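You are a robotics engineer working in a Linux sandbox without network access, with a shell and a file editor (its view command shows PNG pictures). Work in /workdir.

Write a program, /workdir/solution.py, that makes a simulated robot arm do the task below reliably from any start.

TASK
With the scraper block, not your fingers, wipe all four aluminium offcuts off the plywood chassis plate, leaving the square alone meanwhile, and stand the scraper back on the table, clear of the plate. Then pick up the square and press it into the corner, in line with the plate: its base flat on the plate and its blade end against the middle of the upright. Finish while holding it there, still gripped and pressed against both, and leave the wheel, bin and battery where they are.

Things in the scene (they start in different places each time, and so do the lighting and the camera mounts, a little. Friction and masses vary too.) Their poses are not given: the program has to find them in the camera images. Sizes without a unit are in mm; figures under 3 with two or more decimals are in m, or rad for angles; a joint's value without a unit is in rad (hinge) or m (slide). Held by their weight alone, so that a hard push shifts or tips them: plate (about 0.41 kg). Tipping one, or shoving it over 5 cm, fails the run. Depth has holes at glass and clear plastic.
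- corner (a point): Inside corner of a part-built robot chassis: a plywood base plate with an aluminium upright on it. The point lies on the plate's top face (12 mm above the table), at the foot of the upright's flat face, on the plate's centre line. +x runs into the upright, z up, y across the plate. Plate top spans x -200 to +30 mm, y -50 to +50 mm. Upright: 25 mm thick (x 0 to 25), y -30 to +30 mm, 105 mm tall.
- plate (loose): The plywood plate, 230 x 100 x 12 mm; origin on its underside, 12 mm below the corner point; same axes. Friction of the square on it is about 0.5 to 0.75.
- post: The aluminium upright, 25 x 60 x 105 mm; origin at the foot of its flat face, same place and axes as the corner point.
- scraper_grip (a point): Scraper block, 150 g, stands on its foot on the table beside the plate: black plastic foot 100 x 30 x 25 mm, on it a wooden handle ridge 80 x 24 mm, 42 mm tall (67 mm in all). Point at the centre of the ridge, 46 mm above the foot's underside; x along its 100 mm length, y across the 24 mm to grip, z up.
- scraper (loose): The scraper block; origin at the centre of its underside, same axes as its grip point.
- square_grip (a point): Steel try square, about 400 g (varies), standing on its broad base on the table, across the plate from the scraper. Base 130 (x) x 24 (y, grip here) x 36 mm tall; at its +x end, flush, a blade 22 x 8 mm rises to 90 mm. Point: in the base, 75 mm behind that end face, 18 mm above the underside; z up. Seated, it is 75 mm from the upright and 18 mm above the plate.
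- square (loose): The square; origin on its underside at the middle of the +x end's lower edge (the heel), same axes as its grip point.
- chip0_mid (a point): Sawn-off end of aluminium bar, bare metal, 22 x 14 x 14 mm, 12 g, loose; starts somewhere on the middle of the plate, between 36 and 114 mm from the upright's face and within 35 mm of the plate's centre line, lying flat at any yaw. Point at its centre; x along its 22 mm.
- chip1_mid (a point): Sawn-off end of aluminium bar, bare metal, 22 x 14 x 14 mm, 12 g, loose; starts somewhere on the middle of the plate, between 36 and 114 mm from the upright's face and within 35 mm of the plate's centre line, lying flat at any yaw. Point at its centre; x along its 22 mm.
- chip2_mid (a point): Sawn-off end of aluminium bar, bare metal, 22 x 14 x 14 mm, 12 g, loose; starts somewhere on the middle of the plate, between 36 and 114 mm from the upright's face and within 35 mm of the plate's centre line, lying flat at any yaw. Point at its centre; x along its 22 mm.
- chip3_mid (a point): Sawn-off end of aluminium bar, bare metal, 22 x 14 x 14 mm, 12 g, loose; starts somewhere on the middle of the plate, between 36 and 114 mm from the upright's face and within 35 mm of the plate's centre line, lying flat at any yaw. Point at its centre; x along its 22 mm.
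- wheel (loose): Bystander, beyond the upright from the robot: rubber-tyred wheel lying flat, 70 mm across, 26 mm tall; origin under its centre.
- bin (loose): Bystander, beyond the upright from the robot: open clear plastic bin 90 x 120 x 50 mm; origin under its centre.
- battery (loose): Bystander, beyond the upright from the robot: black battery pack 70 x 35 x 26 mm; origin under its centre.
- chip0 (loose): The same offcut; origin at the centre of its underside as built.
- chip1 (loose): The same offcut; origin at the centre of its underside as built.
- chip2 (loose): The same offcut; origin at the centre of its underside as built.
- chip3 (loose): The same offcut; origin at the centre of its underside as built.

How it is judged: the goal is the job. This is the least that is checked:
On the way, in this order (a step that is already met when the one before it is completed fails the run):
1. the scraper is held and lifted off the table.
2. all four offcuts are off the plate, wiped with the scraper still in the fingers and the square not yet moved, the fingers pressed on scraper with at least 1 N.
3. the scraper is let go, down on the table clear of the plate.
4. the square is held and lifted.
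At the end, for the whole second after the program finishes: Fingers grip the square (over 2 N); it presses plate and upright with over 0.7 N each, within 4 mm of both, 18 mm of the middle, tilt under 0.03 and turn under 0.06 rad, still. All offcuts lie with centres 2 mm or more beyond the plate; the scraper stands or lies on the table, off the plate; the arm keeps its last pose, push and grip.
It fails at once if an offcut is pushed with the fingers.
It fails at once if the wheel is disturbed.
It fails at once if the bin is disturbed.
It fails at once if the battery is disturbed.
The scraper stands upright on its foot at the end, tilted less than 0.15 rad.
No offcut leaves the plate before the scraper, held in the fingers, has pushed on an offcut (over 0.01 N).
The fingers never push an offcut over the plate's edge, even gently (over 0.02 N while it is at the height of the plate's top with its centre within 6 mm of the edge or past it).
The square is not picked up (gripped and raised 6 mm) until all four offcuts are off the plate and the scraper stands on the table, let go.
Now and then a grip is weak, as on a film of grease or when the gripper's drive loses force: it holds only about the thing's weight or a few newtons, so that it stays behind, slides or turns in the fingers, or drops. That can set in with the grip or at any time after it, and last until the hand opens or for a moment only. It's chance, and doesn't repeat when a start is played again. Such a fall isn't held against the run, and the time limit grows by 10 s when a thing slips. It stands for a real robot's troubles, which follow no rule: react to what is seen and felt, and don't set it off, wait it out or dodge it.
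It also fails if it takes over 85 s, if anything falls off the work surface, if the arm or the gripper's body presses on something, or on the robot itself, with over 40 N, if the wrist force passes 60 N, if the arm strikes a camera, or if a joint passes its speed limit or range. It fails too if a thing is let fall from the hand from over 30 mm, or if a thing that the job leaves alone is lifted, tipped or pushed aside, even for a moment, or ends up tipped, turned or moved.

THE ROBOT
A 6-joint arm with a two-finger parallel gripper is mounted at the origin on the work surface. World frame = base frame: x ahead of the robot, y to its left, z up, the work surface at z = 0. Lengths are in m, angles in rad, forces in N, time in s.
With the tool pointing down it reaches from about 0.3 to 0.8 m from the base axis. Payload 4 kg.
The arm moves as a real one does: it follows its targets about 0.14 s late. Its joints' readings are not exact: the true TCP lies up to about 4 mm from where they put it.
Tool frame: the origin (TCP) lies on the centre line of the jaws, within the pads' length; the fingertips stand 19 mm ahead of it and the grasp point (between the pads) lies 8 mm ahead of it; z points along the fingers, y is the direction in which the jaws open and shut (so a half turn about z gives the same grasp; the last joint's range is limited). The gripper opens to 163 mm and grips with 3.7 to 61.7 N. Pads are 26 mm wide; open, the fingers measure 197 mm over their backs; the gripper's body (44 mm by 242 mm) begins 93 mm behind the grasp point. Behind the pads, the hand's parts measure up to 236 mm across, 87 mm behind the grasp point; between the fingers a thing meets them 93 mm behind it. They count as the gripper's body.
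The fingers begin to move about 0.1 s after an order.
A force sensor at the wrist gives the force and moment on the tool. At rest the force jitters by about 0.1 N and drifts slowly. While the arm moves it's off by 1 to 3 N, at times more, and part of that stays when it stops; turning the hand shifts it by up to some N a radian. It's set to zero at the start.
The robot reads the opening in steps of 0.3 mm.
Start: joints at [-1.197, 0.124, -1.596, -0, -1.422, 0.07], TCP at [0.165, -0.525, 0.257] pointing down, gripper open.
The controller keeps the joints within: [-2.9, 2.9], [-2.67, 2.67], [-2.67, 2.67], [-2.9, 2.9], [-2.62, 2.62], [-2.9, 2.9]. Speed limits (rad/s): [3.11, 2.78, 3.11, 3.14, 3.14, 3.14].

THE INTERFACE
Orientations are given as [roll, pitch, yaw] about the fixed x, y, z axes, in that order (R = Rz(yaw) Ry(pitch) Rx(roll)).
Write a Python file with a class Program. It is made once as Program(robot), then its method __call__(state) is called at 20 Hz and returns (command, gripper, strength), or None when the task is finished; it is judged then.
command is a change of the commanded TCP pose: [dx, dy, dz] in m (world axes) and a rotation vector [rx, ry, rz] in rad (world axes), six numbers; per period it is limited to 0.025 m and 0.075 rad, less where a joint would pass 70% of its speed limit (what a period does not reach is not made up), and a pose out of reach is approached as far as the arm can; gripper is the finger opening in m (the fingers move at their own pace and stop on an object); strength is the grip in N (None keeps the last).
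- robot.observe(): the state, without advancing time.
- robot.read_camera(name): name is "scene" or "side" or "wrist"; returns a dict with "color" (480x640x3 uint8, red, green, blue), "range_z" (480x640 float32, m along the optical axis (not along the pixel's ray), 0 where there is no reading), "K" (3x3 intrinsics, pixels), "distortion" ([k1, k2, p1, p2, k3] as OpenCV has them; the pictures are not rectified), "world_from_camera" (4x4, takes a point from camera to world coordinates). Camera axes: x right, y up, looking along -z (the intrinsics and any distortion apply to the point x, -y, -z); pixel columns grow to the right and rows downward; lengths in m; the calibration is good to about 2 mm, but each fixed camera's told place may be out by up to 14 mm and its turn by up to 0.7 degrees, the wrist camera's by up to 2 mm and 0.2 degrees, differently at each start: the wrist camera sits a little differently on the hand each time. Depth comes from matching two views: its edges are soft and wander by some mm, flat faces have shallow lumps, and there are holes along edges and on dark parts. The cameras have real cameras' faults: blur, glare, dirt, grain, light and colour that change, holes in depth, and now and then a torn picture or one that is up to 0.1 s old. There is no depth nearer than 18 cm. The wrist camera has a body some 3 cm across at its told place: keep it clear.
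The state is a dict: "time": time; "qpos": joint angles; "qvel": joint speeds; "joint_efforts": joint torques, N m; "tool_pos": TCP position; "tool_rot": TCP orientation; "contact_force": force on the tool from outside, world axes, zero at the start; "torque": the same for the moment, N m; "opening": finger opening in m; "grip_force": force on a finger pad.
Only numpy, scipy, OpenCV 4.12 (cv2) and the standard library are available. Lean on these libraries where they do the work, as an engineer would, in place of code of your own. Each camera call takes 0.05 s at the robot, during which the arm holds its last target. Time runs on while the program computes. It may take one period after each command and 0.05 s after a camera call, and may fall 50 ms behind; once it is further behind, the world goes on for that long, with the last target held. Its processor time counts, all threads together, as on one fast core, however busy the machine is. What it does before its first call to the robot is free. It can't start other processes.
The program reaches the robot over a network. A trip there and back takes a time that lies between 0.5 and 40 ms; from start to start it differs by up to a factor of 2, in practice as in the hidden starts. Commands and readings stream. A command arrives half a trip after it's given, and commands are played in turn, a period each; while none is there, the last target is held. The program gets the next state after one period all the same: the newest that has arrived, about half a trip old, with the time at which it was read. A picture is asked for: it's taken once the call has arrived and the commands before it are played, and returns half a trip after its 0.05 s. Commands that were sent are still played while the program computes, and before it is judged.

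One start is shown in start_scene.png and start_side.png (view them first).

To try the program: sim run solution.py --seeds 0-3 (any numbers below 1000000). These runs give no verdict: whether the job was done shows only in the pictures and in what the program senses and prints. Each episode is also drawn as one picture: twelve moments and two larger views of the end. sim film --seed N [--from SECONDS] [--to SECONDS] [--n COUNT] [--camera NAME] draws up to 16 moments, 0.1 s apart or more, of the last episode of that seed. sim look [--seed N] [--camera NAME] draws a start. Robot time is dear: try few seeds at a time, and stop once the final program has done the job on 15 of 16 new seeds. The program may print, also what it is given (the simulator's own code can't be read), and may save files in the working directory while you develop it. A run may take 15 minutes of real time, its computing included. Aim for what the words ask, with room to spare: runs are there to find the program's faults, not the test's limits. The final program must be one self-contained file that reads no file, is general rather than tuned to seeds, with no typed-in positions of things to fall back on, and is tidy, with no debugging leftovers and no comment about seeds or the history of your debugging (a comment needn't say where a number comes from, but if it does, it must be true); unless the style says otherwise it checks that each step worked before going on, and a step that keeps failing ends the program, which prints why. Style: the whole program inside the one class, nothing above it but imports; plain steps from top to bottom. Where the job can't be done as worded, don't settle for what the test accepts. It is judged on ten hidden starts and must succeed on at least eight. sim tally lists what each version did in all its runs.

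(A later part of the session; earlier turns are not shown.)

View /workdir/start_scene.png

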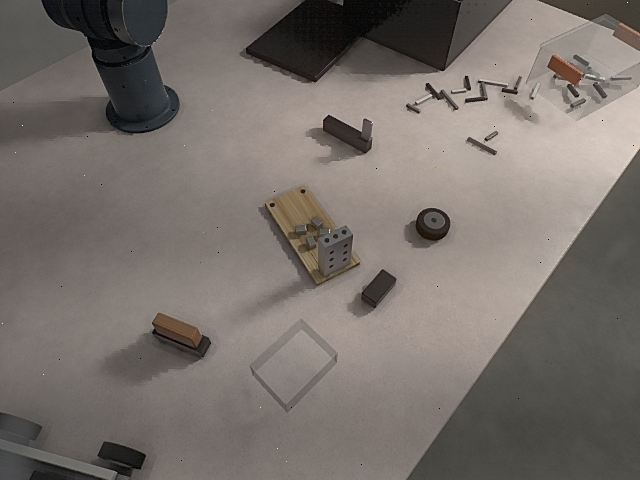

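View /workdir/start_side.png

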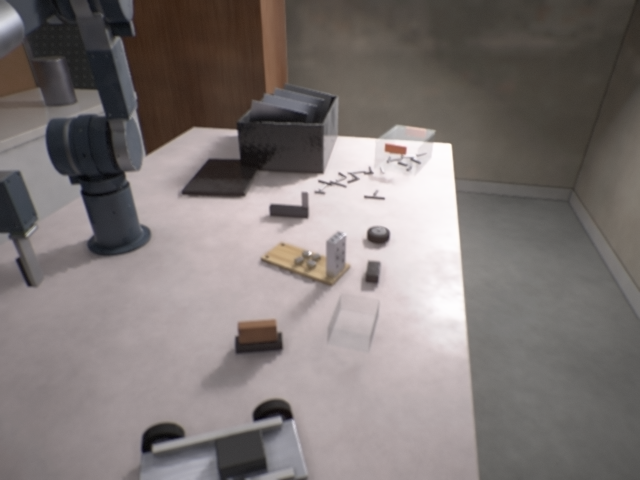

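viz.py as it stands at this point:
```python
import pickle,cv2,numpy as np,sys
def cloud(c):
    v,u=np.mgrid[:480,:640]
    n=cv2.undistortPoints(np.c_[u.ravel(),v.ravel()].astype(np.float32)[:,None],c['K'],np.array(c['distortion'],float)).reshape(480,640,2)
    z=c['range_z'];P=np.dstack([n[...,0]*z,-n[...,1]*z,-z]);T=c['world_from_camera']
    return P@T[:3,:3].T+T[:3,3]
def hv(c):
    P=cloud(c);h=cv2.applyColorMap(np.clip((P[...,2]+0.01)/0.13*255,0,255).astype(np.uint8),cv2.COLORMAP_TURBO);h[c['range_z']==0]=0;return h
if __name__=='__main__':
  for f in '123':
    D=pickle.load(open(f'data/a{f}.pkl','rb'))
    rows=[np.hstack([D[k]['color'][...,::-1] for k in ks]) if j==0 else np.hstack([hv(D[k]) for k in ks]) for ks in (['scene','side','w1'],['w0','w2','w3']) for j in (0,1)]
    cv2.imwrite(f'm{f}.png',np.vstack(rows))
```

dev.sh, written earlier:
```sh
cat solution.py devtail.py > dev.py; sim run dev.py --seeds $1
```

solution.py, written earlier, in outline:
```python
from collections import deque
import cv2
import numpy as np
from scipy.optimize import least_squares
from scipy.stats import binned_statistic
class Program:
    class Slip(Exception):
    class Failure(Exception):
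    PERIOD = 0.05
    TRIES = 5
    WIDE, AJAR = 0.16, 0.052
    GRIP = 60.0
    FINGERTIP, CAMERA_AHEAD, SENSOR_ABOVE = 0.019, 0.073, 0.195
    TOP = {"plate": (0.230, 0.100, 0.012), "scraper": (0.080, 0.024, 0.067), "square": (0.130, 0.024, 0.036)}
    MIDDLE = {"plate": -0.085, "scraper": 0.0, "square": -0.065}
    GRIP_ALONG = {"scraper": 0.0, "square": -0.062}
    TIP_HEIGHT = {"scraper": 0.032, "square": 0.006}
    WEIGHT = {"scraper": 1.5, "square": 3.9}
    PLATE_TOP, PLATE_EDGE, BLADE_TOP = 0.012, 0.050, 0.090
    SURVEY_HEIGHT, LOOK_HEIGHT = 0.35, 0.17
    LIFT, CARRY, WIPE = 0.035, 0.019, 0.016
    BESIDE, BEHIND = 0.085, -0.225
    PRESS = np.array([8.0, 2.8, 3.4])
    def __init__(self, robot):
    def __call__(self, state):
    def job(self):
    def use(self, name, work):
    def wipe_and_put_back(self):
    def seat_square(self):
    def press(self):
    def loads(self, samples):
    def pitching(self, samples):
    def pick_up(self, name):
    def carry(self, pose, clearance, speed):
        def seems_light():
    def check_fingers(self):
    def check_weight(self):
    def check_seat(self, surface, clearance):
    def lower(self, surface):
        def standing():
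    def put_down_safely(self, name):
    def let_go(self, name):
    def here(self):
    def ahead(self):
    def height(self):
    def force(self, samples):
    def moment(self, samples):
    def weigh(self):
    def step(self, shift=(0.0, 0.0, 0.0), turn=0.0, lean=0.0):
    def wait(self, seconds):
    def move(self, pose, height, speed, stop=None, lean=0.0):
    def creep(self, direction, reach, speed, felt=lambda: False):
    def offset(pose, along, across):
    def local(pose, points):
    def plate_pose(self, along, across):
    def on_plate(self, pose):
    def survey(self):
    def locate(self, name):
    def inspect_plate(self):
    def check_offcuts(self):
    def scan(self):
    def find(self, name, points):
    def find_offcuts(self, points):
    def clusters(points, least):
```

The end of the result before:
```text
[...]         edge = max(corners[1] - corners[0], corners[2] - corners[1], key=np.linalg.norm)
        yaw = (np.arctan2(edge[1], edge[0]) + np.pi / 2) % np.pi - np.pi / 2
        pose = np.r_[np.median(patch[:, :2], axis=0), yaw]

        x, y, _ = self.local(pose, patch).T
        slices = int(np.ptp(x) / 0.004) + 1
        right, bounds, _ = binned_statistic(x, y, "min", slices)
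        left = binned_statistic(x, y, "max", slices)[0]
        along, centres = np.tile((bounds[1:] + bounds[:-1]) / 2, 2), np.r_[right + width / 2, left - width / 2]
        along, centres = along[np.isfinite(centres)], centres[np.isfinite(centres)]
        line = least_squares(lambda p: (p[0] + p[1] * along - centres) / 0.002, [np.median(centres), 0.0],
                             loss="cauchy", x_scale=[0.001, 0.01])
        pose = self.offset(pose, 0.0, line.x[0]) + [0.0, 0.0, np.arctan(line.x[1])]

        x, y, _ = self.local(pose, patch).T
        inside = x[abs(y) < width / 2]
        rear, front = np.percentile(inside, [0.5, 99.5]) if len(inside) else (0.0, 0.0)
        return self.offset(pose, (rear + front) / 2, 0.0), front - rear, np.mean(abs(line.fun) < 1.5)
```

```bash
cd /workdir; cat > clr.py <<'E'
import pickle,numpy as np,cv2
from viz import cloud
from solution import Program as P
ims=[]
for n in [4,3,2,10,12,13,14,15,16,17,18,19,20,21]:
    L=pickle.load(open(f'data/r{n:03d}.pkl','rb'));c=dict(L['shots'][0][2]);z=c['range_z'].astype(np.float32);c['range_z']=z
    Q=cloud(c);hole=cv2.morphologyEx((z==0).astype(np.uint8),cv2.MORPH_OPEN,np.ones((9,9),np.uint8))>0;hole[200:]=0
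    c['range_z']=np.ones_like(z);D=cloud(c)-c['world_from_camera'][:3,3];o=c['world_from_camera'][:3,3]
    H=o+D*((0.0-o[2])/D[...,2])[...,None]
    im=np.full((400,300,3),255,np.uint8)
    px=lambda p:np.c_[(p[:,0]-.3)*500,(.4-p[:,1])*500].astype(int)
    def dot(p,col):
        q=px(p);q=q[(q[:,0]>=0)&(q[:,0]<300)&(q[:,1]>=0)&(q[:,1]<400)];im[q[:,1],q[:,0]]=col
    R=np.array(L['rows']);R=R[R[:,3]<0.1]
    for r in R[::2]:
        pose=np.r_[r[1:3],r[4]];a=.05 if r[3]>.05 and r[0]<28 else .066
        cv2.fillPoly(im,[px(np.array([P.offset(pose,x,y) for x,y in[(a,.015),(a,-.015),(-a,-.015),(-a,.015)]]))],(180,255,180))
    dot(Q[(z>0)&(Q[...,2]>0.012)&(Q[...,2]<0.13)],(0,0,0));dot(H[hole],(0,0,255));ims.append(im);im[:,-1]=0;im[-1]=0
    B=H[hole&(H[...,1]<-0.05)&(H[...,0]>0.64)];print(n,B[:,0].min() if len(B) else None)
cv2.imwrite('m.png',np.vstack([np.hstack(ims[:7]),np.hstack(ims[7:])]))
E
python3 clr.py
```

View /workdir/m.png

```text
4 0.7084192888340485
3 0.6724988368637654
2 0.7221770478048695
10 0.7056824998828297
12 0.7095551104011313
13 0.7026365830378996
14 0.7138626621069635
15 0.7137112255201022
16 0.7054012597855542
17 0.720747386410533
18 0.6998077923423358
19 0.6927325672426095
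20 0.7110948430613413
21 0.7152964792501209
```

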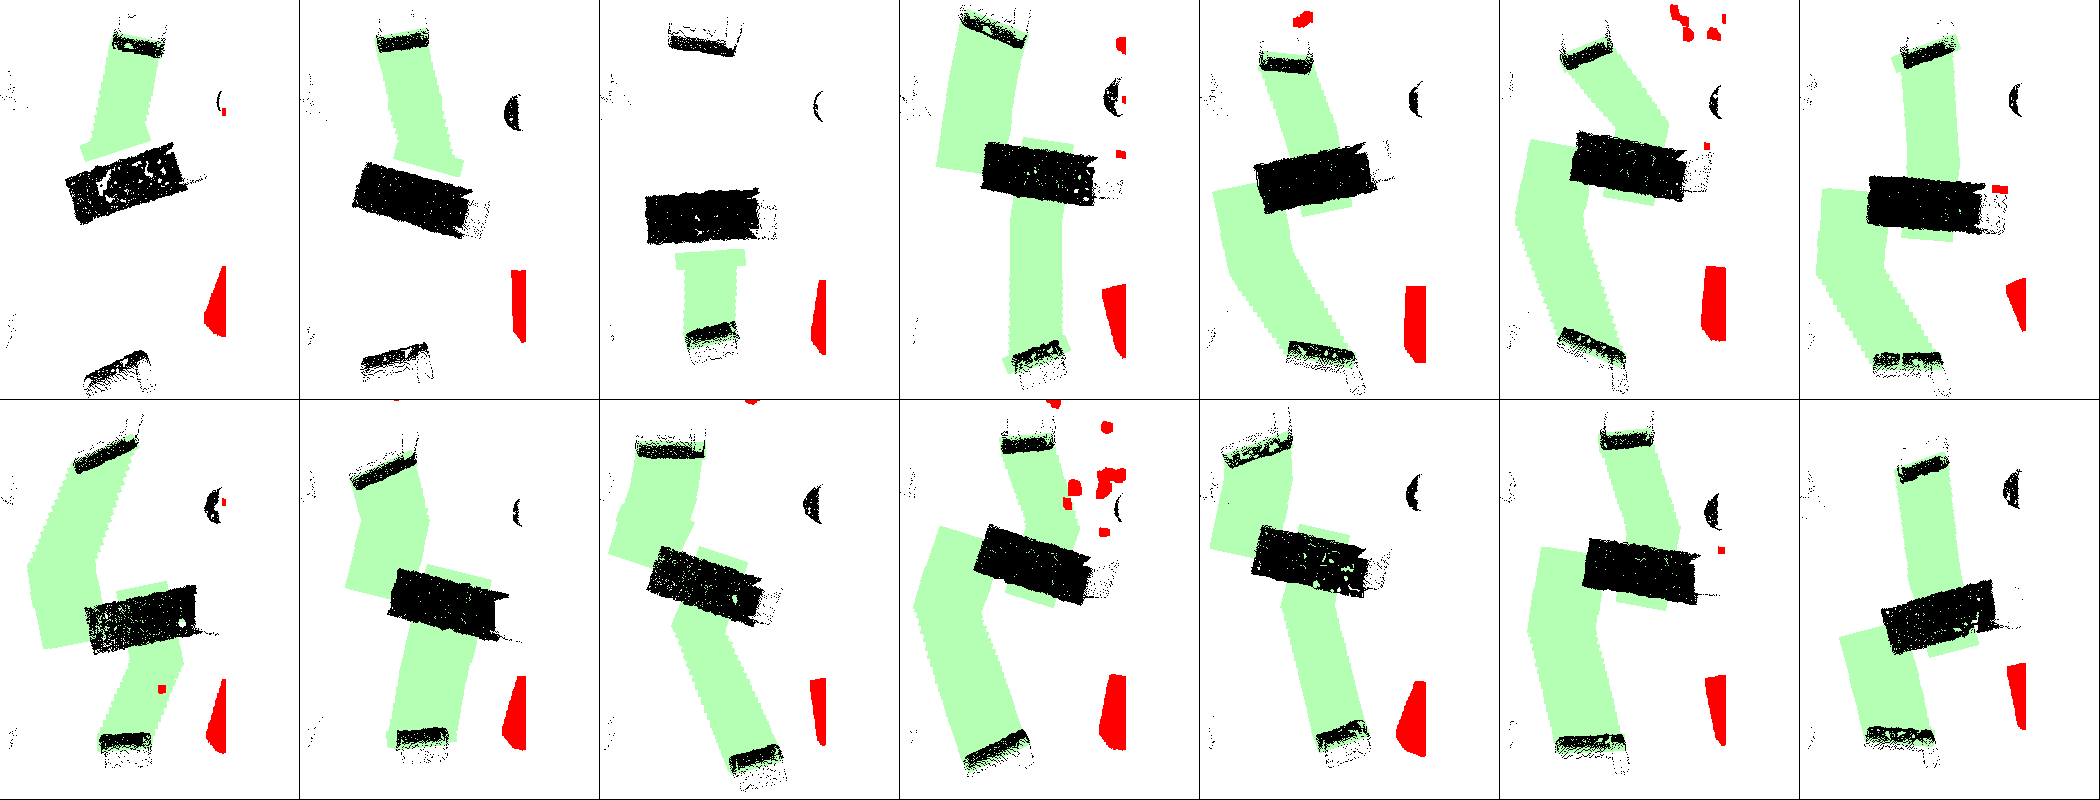

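```bash
cd /workdir; sim run solution.py --seeds 100-107
```

```text
seed 100: ran (55.3 s)
  peaks (forces smoothed over 0.04 s; joint_speed as a share of its limit): {'wrist_N': 15.69, 'joint_speed': 0.33}
  printed:
    Done: the square presses the plate with 11.1 N and the upright with about 3.1 N.
seed 101: ran (55.05 s, 0.05 s of it while the program computed)
  peaks (forces smoothed over 0.04 s; joint_speed as a share of its limit): {'wrist_N': 13.66, 'joint_speed': 0.33}
  printed:
    Done: the square presses the plate with 11.7 N and the upright with about 2.7 N.
seed 102: ran (55.48 s)
  peaks (forces smoothed over 0.04 s; joint_speed as a share of its limit): {'wrist_N': 16.35, 'joint_speed': 0.33}
  printed:
    Done: the square presses the plate with 11.8 N and the upright with about 2.8 N.
seed 103: ran (54.38 s)
  peaks (forces smoothed over 0.04 s; joint_speed as a share of its limit): {'wrist_N': 17.58, 'joint_speed': 0.35}
  printed:
    Done: the square presses the plate with 12.3 N and the upright with about 2.9 N.
seed 104: ran (60.89 s)
  peaks (forces smoothed over 0.04 s; joint_speed as a share of its limit): {'wrist_N': 9.36, 'joint_speed': 0.33}
  printed:
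    At 32.4 s the square needs a new grip: the grip is weak.
    Done: the square presses the plate with 11.7 N and the upright with about 3.1 N.
seed 105: ran (53.55 s)
  peaks (forces smoothed over 0.04 s; joint_speed as a share of its limit): {'wrist_N': 16.64, 'joint_speed': 0.33}
  printed:
    Done: the square presses the plate with 11.1 N and the upright with about 2.8 N.
seed 106: ran (54.44 s)
  peaks (forces smoothed over 0.04 s; joint_speed as a share of its limit): {'wrist_N': 12.38, 'joint_speed': 0.33}
  printed:
    Done: the square presses the plate with 11.8 N and the upright with about 3.1 N.
seed 107: ran (54.03 s)
  peaks (forces smoothed over 0.04 s; joint_speed as a share of its limit): {'wrist_N': 15.35, 'joint_speed': 0.34}
  printed:
    Done: the square presses the plate with 11.9 N and the upright with about 3.3 N.
seed 100 drawn, picture: /workdir/pics/film_34_100.png
seed 101 drawn, picture: /workdir/pics/film_34_101.png
seed 102 drawn, picture: /workdir/pics/film_34_102.png
seed 103 drawn, picture: /workdir/pics/film_34_103.png
seed 104 drawn, picture: /workdir/pics/film_34_104.png
seed 105 drawn, picture: /workdir/pics/film_34_105.png
seed 106 drawn, picture: /workdir/pics/film_34_106.png
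seed 107 drawn, picture: /workdir/pics/film_34_107.png
8 run
```

```bash
cd /workdir; cat > ends.py <<'E'
import cv2,numpy as np,sys,glob
T=[]
for s in range(int(sys.argv[1]),int(sys.argv[2])+1):
    im=cv2.imread(sorted(glob.glob(f'pics/film_*_{s}.png'))[-1])[675:]
    im=cv2.resize(im,None,fx=.85,fy=.85,interpolation=cv2.INTER_AREA);cv2.putText(im,str(s),(5,40),0,.8,(0,0,255),2);T.append(im)
cv2.imwrite('m.png',np.vstack([np.hstack(T[i:i+2]) for i in range(0,len(T),2)]))
E
python3 ends.py 100 107
```

View /workdir/m.png

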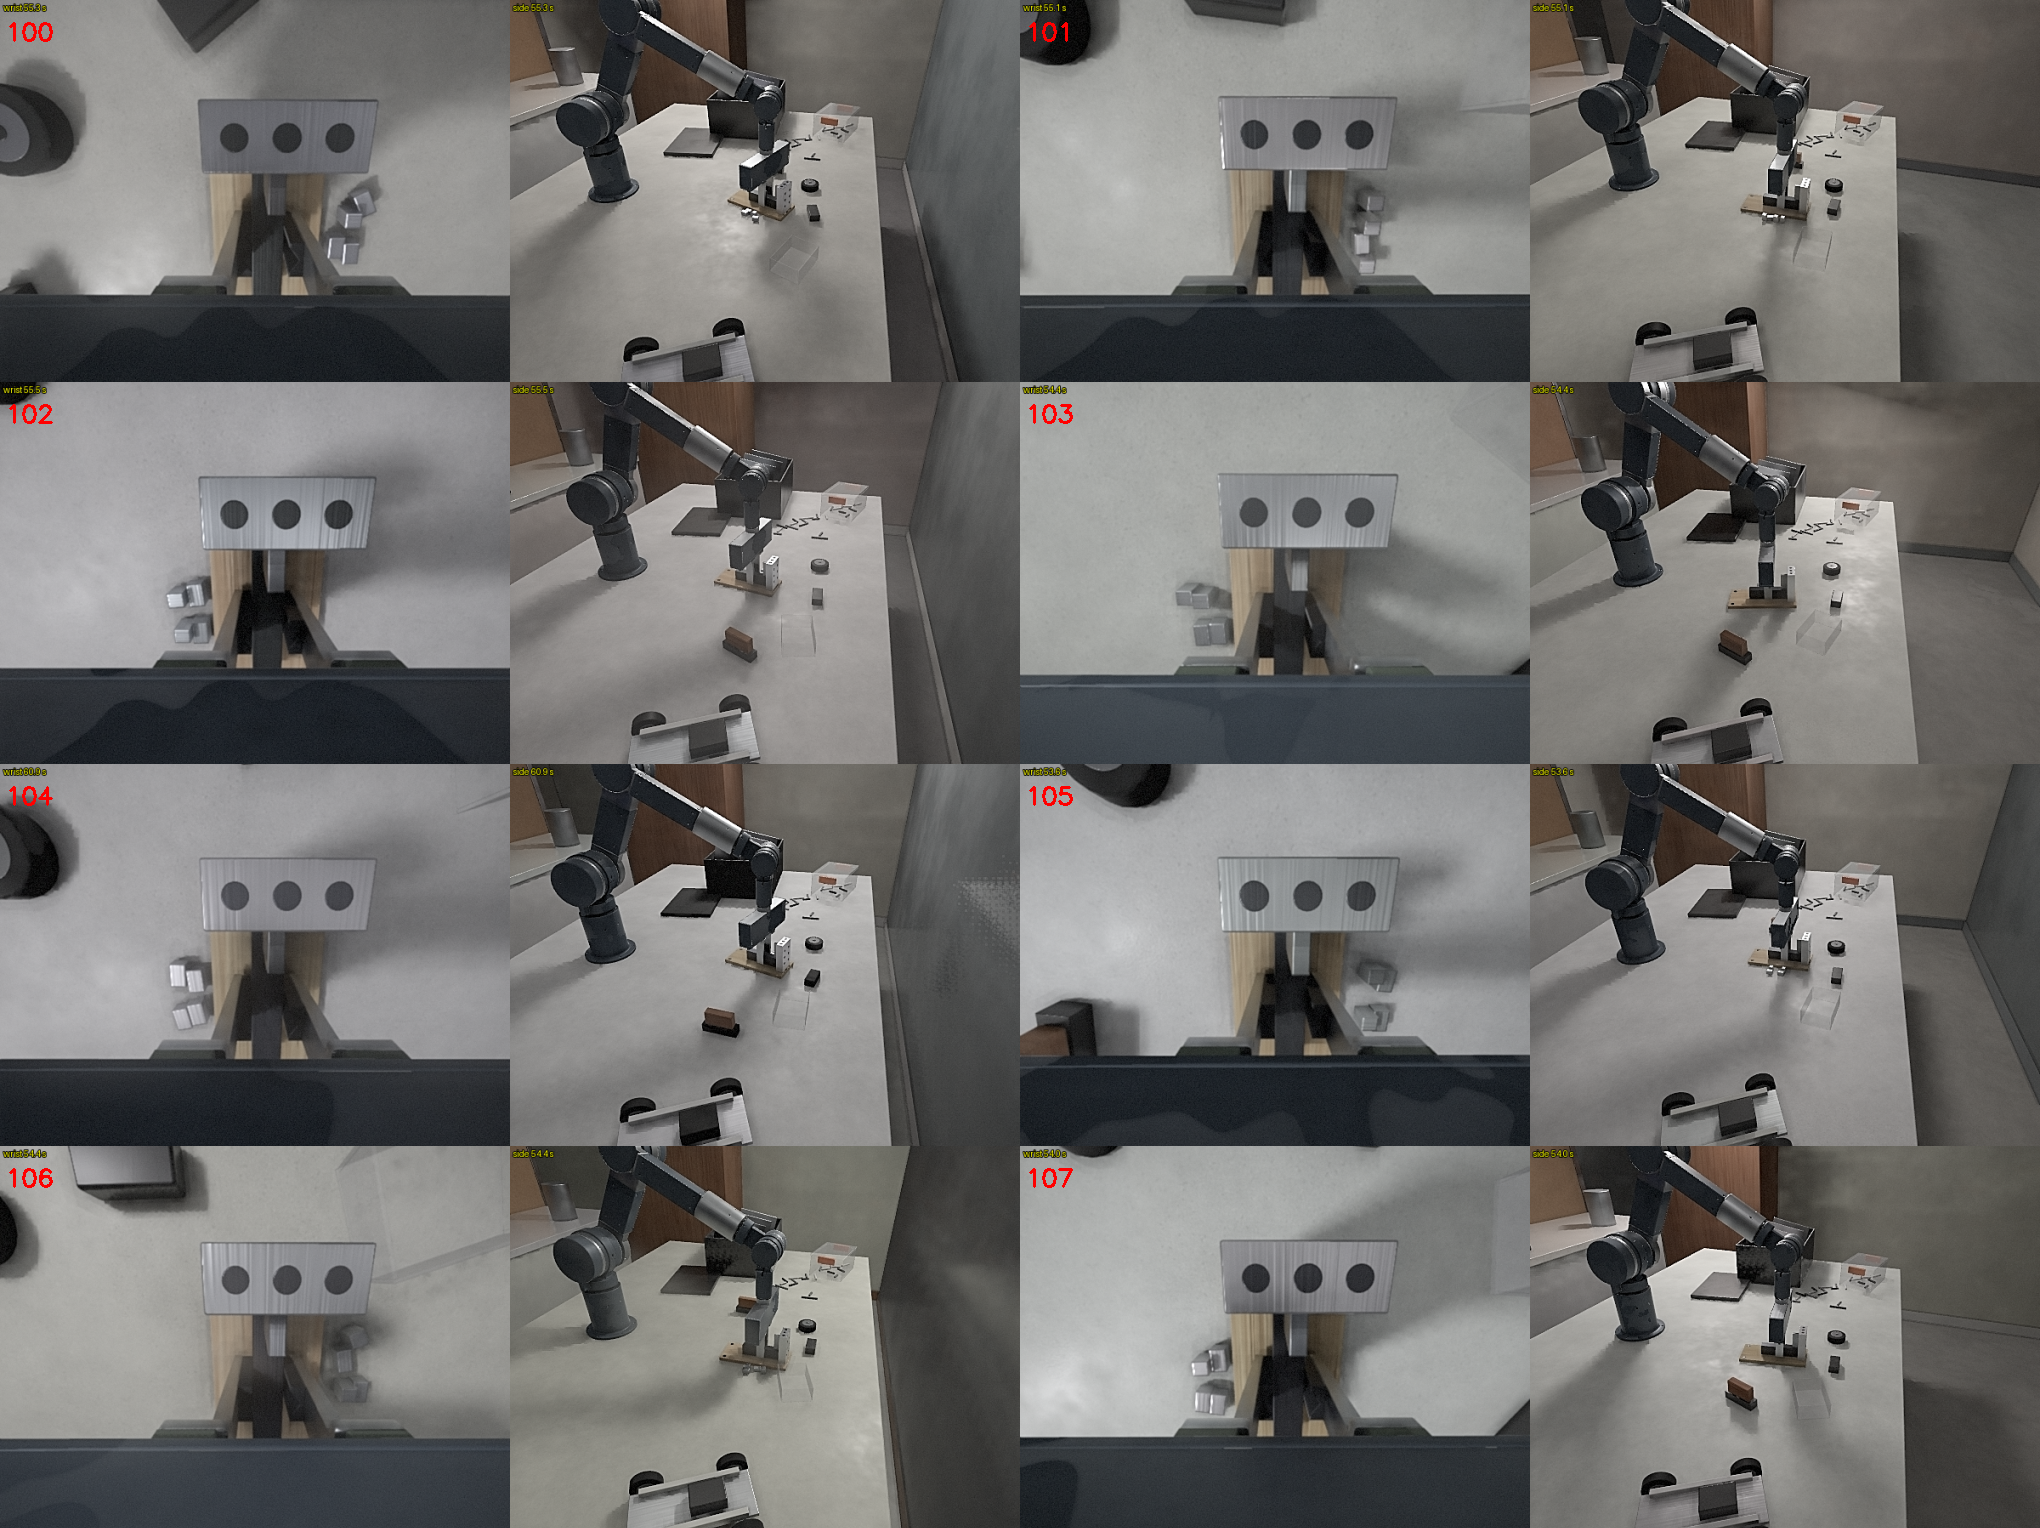

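```bash
cd /workdir; sim run solution.py --seeds 108-115 | grep -v drawn; python3 ends.py 108 115
```

View /workdir/m.png

```text
seed 108: ran (54.79 s)
  peaks (forces smoothed over 0.04 s; joint_speed as a share of its limit): {'wrist_N': 12.91, 'joint_speed': 0.35}
  printed:
    Done: the square presses the plate with 11.7 N and the upright with about 3.0 N.
seed 109: ran (54.25 s)
  peaks (forces smoothed over 0.04 s; joint_speed as a share of its limit): {'wrist_N': 13.3, 'joint_speed': 0.33}
  printed:
    Done: the square presses the plate with 10.1 N and the upright with about 2.7 N.
seed 110: ran (85.81 s)
  peaks (forces smoothed over 0.04 s; joint_speed as a share of its limit): {'wrist_N': 11.9, 'joint_speed': 0.33}
  printed:
    At 32.7 s the square needs a new grip: the grip is weak.
    At 63.8 s the square needs a new grip: it gives way under the press.
    Done: the square presses the plate with 11.6 N and the upright with about 2.7 N.
seed 111: ran (55.0 s, 0.05 s of it while the program computed)
  peaks (forces smoothed over 0.04 s; joint_speed as a share of its limit): {'wrist_N': 12.84, 'joint_speed': 0.33}
  printed:
    Done: the square presses the plate with 12.0 N and the upright with about 3.0 N.
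seed 112: ran (55.38 s)
  peaks (forces smoothed over 0.04 s; joint_speed as a share of its limit): {'wrist_N': 13.38, 'joint_speed': 0.33}
  printed:
    Done: the square presses the plate with 11.6 N and the upright with about 3.2 N.
seed 113: ran (60.19 s)
  peaks (forces smoothed over 0.04 s; joint_speed as a share of its limit): {'wrist_N': 16.74, 'joint_speed': 0.33}
  printed:
    At 30.9 s the square needs a new grip: the grip is weak.
    Done: the square presses the plate with 12.0 N and the upright with about 2.9 N.
seed 114: ran (60.1 s)
  peaks (forces smoothed over 0.04 s; joint_speed as a share of its limit): {'wrist_N': 17.44, 'joint_speed': 0.37}
  printed:
    At 30.1 s the square needs a new grip: the grip is weak.
    Done: the square presses the plate with 12.1 N and the upright with about 3.2 N.
seed 115: ran (53.33 s)
  peaks (forces smoothed over 0.04 s; joint_speed as a share of its limit): {'wrist_N': 11.89, 'joint_speed': 0.33}
  printed:
    Done: the square presses the plate with 11.6 N and the upright with about 3.0 N.
8 run
```

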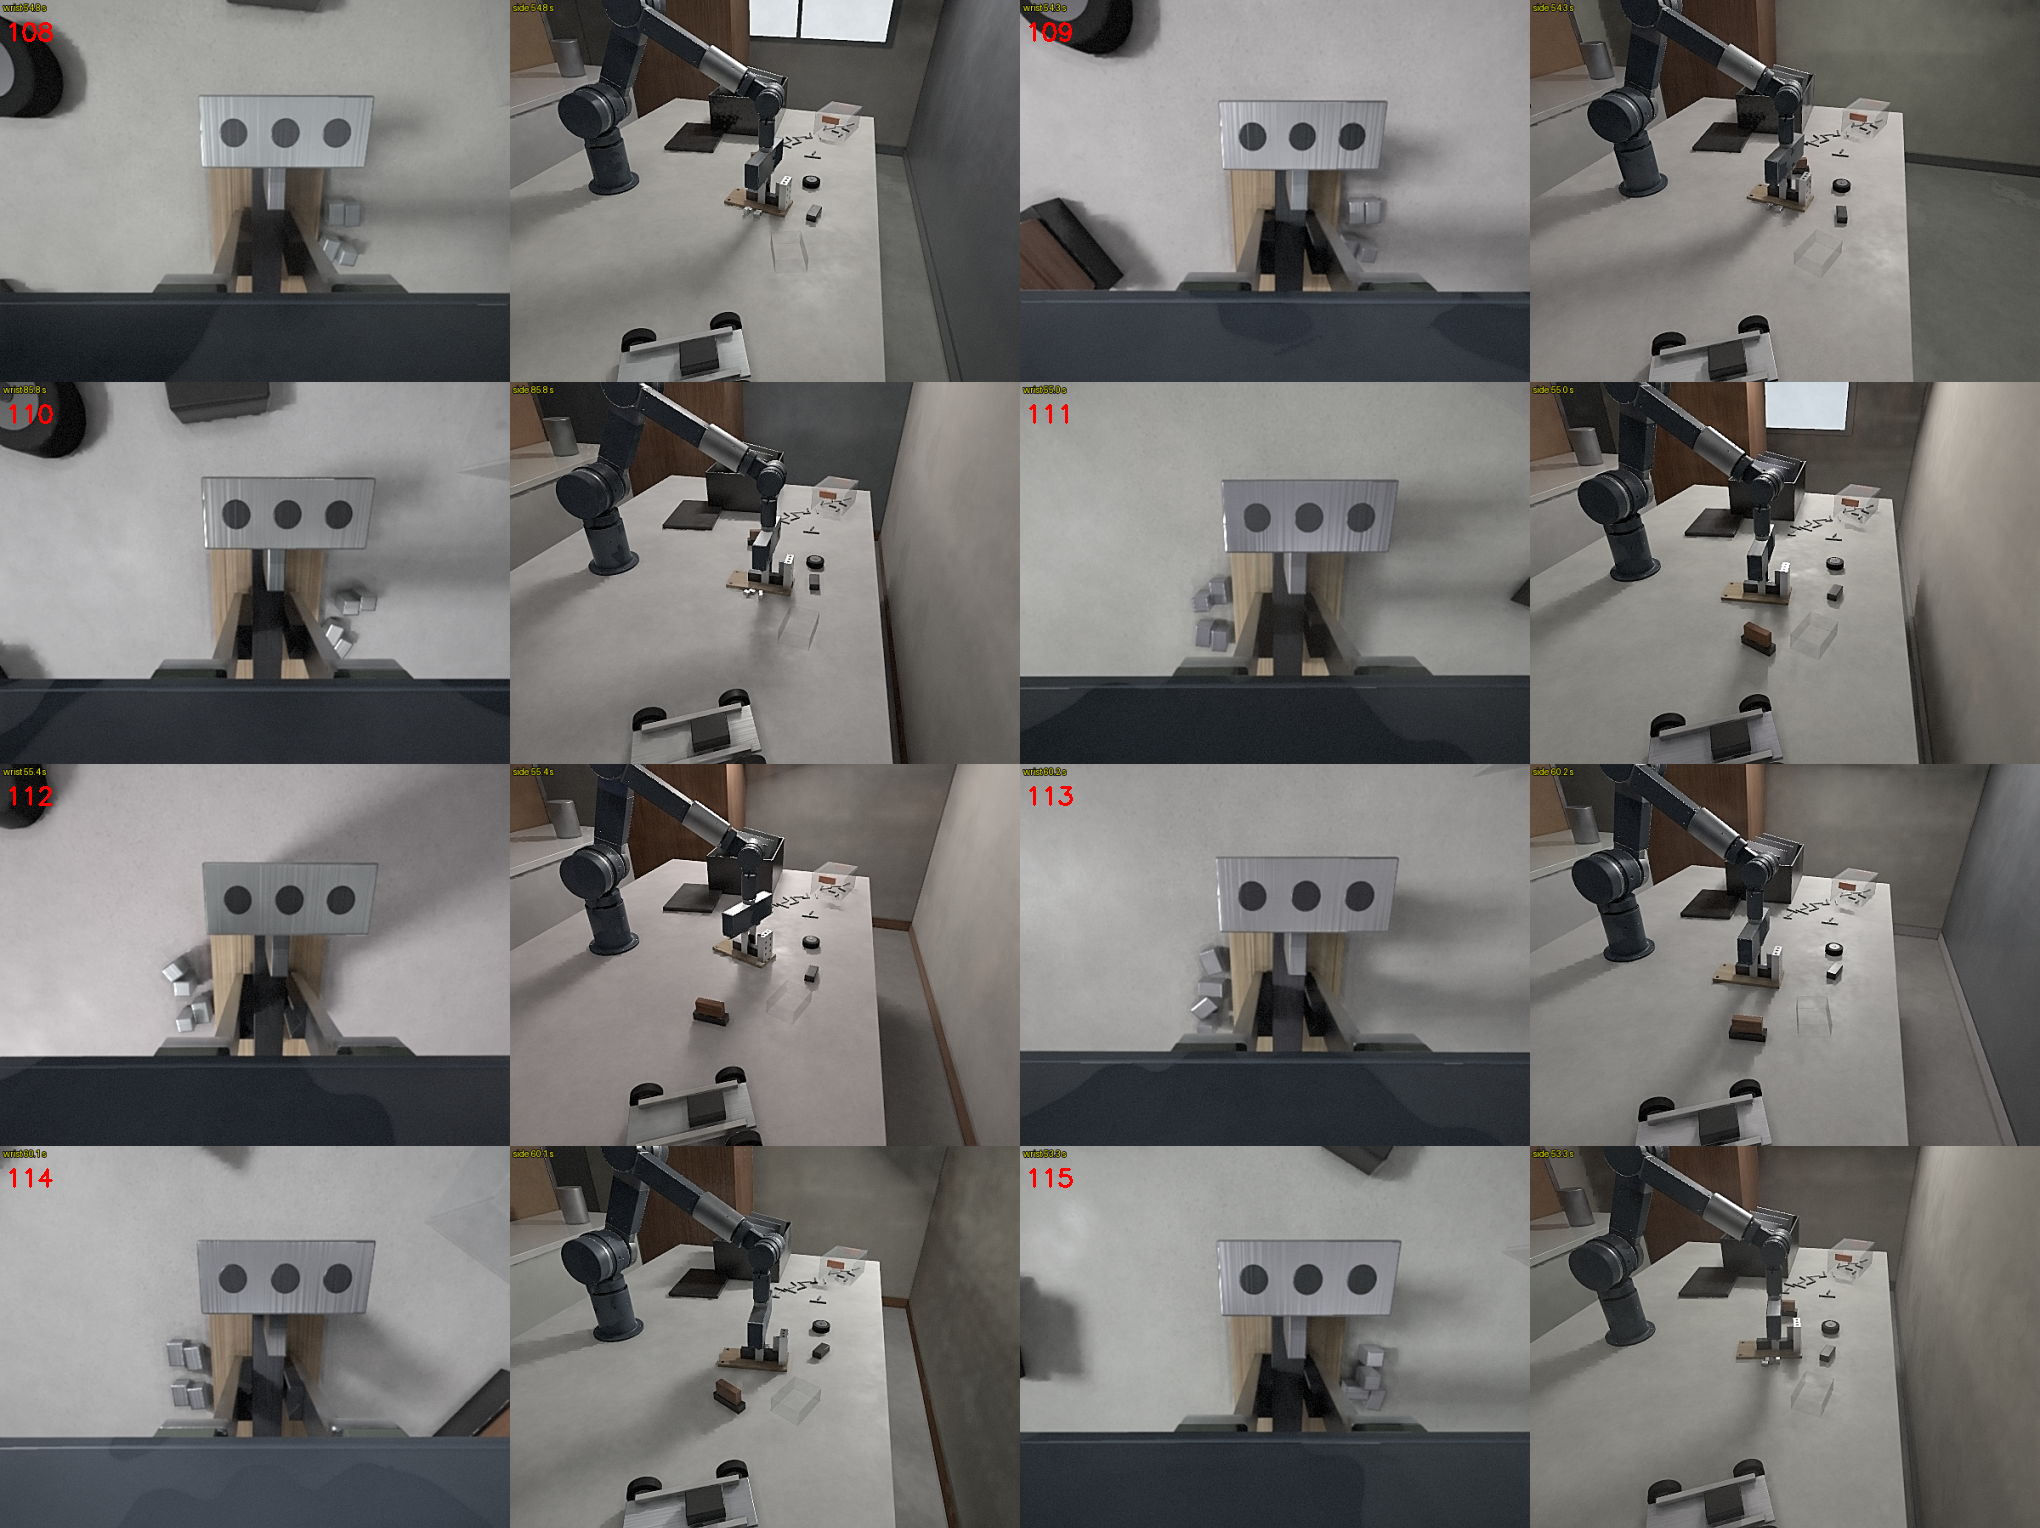

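```bash
cd /workdir; sim tally | tail -25; mkdir -p dev && mv probe.py viz.py t1.py t2.py p2.py plot.py shots.py exp.py inj.py hold.py clr.py ends.py dev.py dev.sh devtail.py m*.png p.png p5.png dev/ ; rm -rf data __pycache__; ls; grep -n "print\|open(" solution.py
```

```text
versions 1-1: 1 runs
version 2, probe.py: 3 runs, on seeds 1-3; peak wrist force 2 N, highest fall 0 mm, largest shift of a thing to be left alone 0 mm
version 3, dev.py: 2 runs, on seeds 1-2; peak wrist force 9 N, highest fall 1 mm, largest shift of a thing to be left alone 0 mm
version 4, dev.py: 3 runs, on seeds 1-3; peak wrist force 15 N, highest fall 0 mm, largest shift of a thing to be left alone 0 mm
version 5, dev.py: 2 runs, on seeds 1-2; peak wrist force 33 N, highest fall 1 mm, largest shift of a thing to be left alone 0 mm
version 6, dev.py: 2 runs, on seeds 1-2; peak wrist force 52 N, highest fall 1 mm, largest shift of a thing to be left alone 0 mm
version 7, dev.py: 1 runs, on seeds 2; peak wrist force 12 N, highest fall 0 mm, largest shift of a thing to be left alone 0 mm
version 8, dev.py: 2 runs, on seeds 4-5; peak wrist force 16 N, highest fall 2 mm, largest shift of a thing to be left alone 0 mm
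version 9, dev.py: 4 runs, on seeds 6-9; peak wrist force 17 N, highest fall 1 mm, largest shift of a thing to be left alone 0 mm
version 10, dev.py: 1 runs, on seeds 10; peak wrist force 11 N, highest fall 1 mm, largest shift of a thing to be left alone 0 mm
version 11, dev.py: 1 runs, on seeds 11; peak wrist force 17 N, highest fall 8 mm, largest shift of a thing to be left alone 0 mm
version 12, dev.py: 4 runs, on seeds 12-15; peak wrist force 15 N, highest fall 1 mm, largest shift of a thing to be left alone 0 mm
version 13, solution.py as it stands: 16 runs, on seeds 100-115; peak wrist force 18 N, highest fall 2 mm, largest shift of a thing to be left alone 0 mm
dev
pics
solution.py
start_scene.png
start_side.png
72:            print(f"Done: the square presses the plate with {down:.1f} N and the upright with about {upright:.1f} N.")
74:            print(f"Stopped: {reason}.")
106:                print(f"At {self.state['time']:.1f} s the {name} needs a new grip: {sign}.")
```

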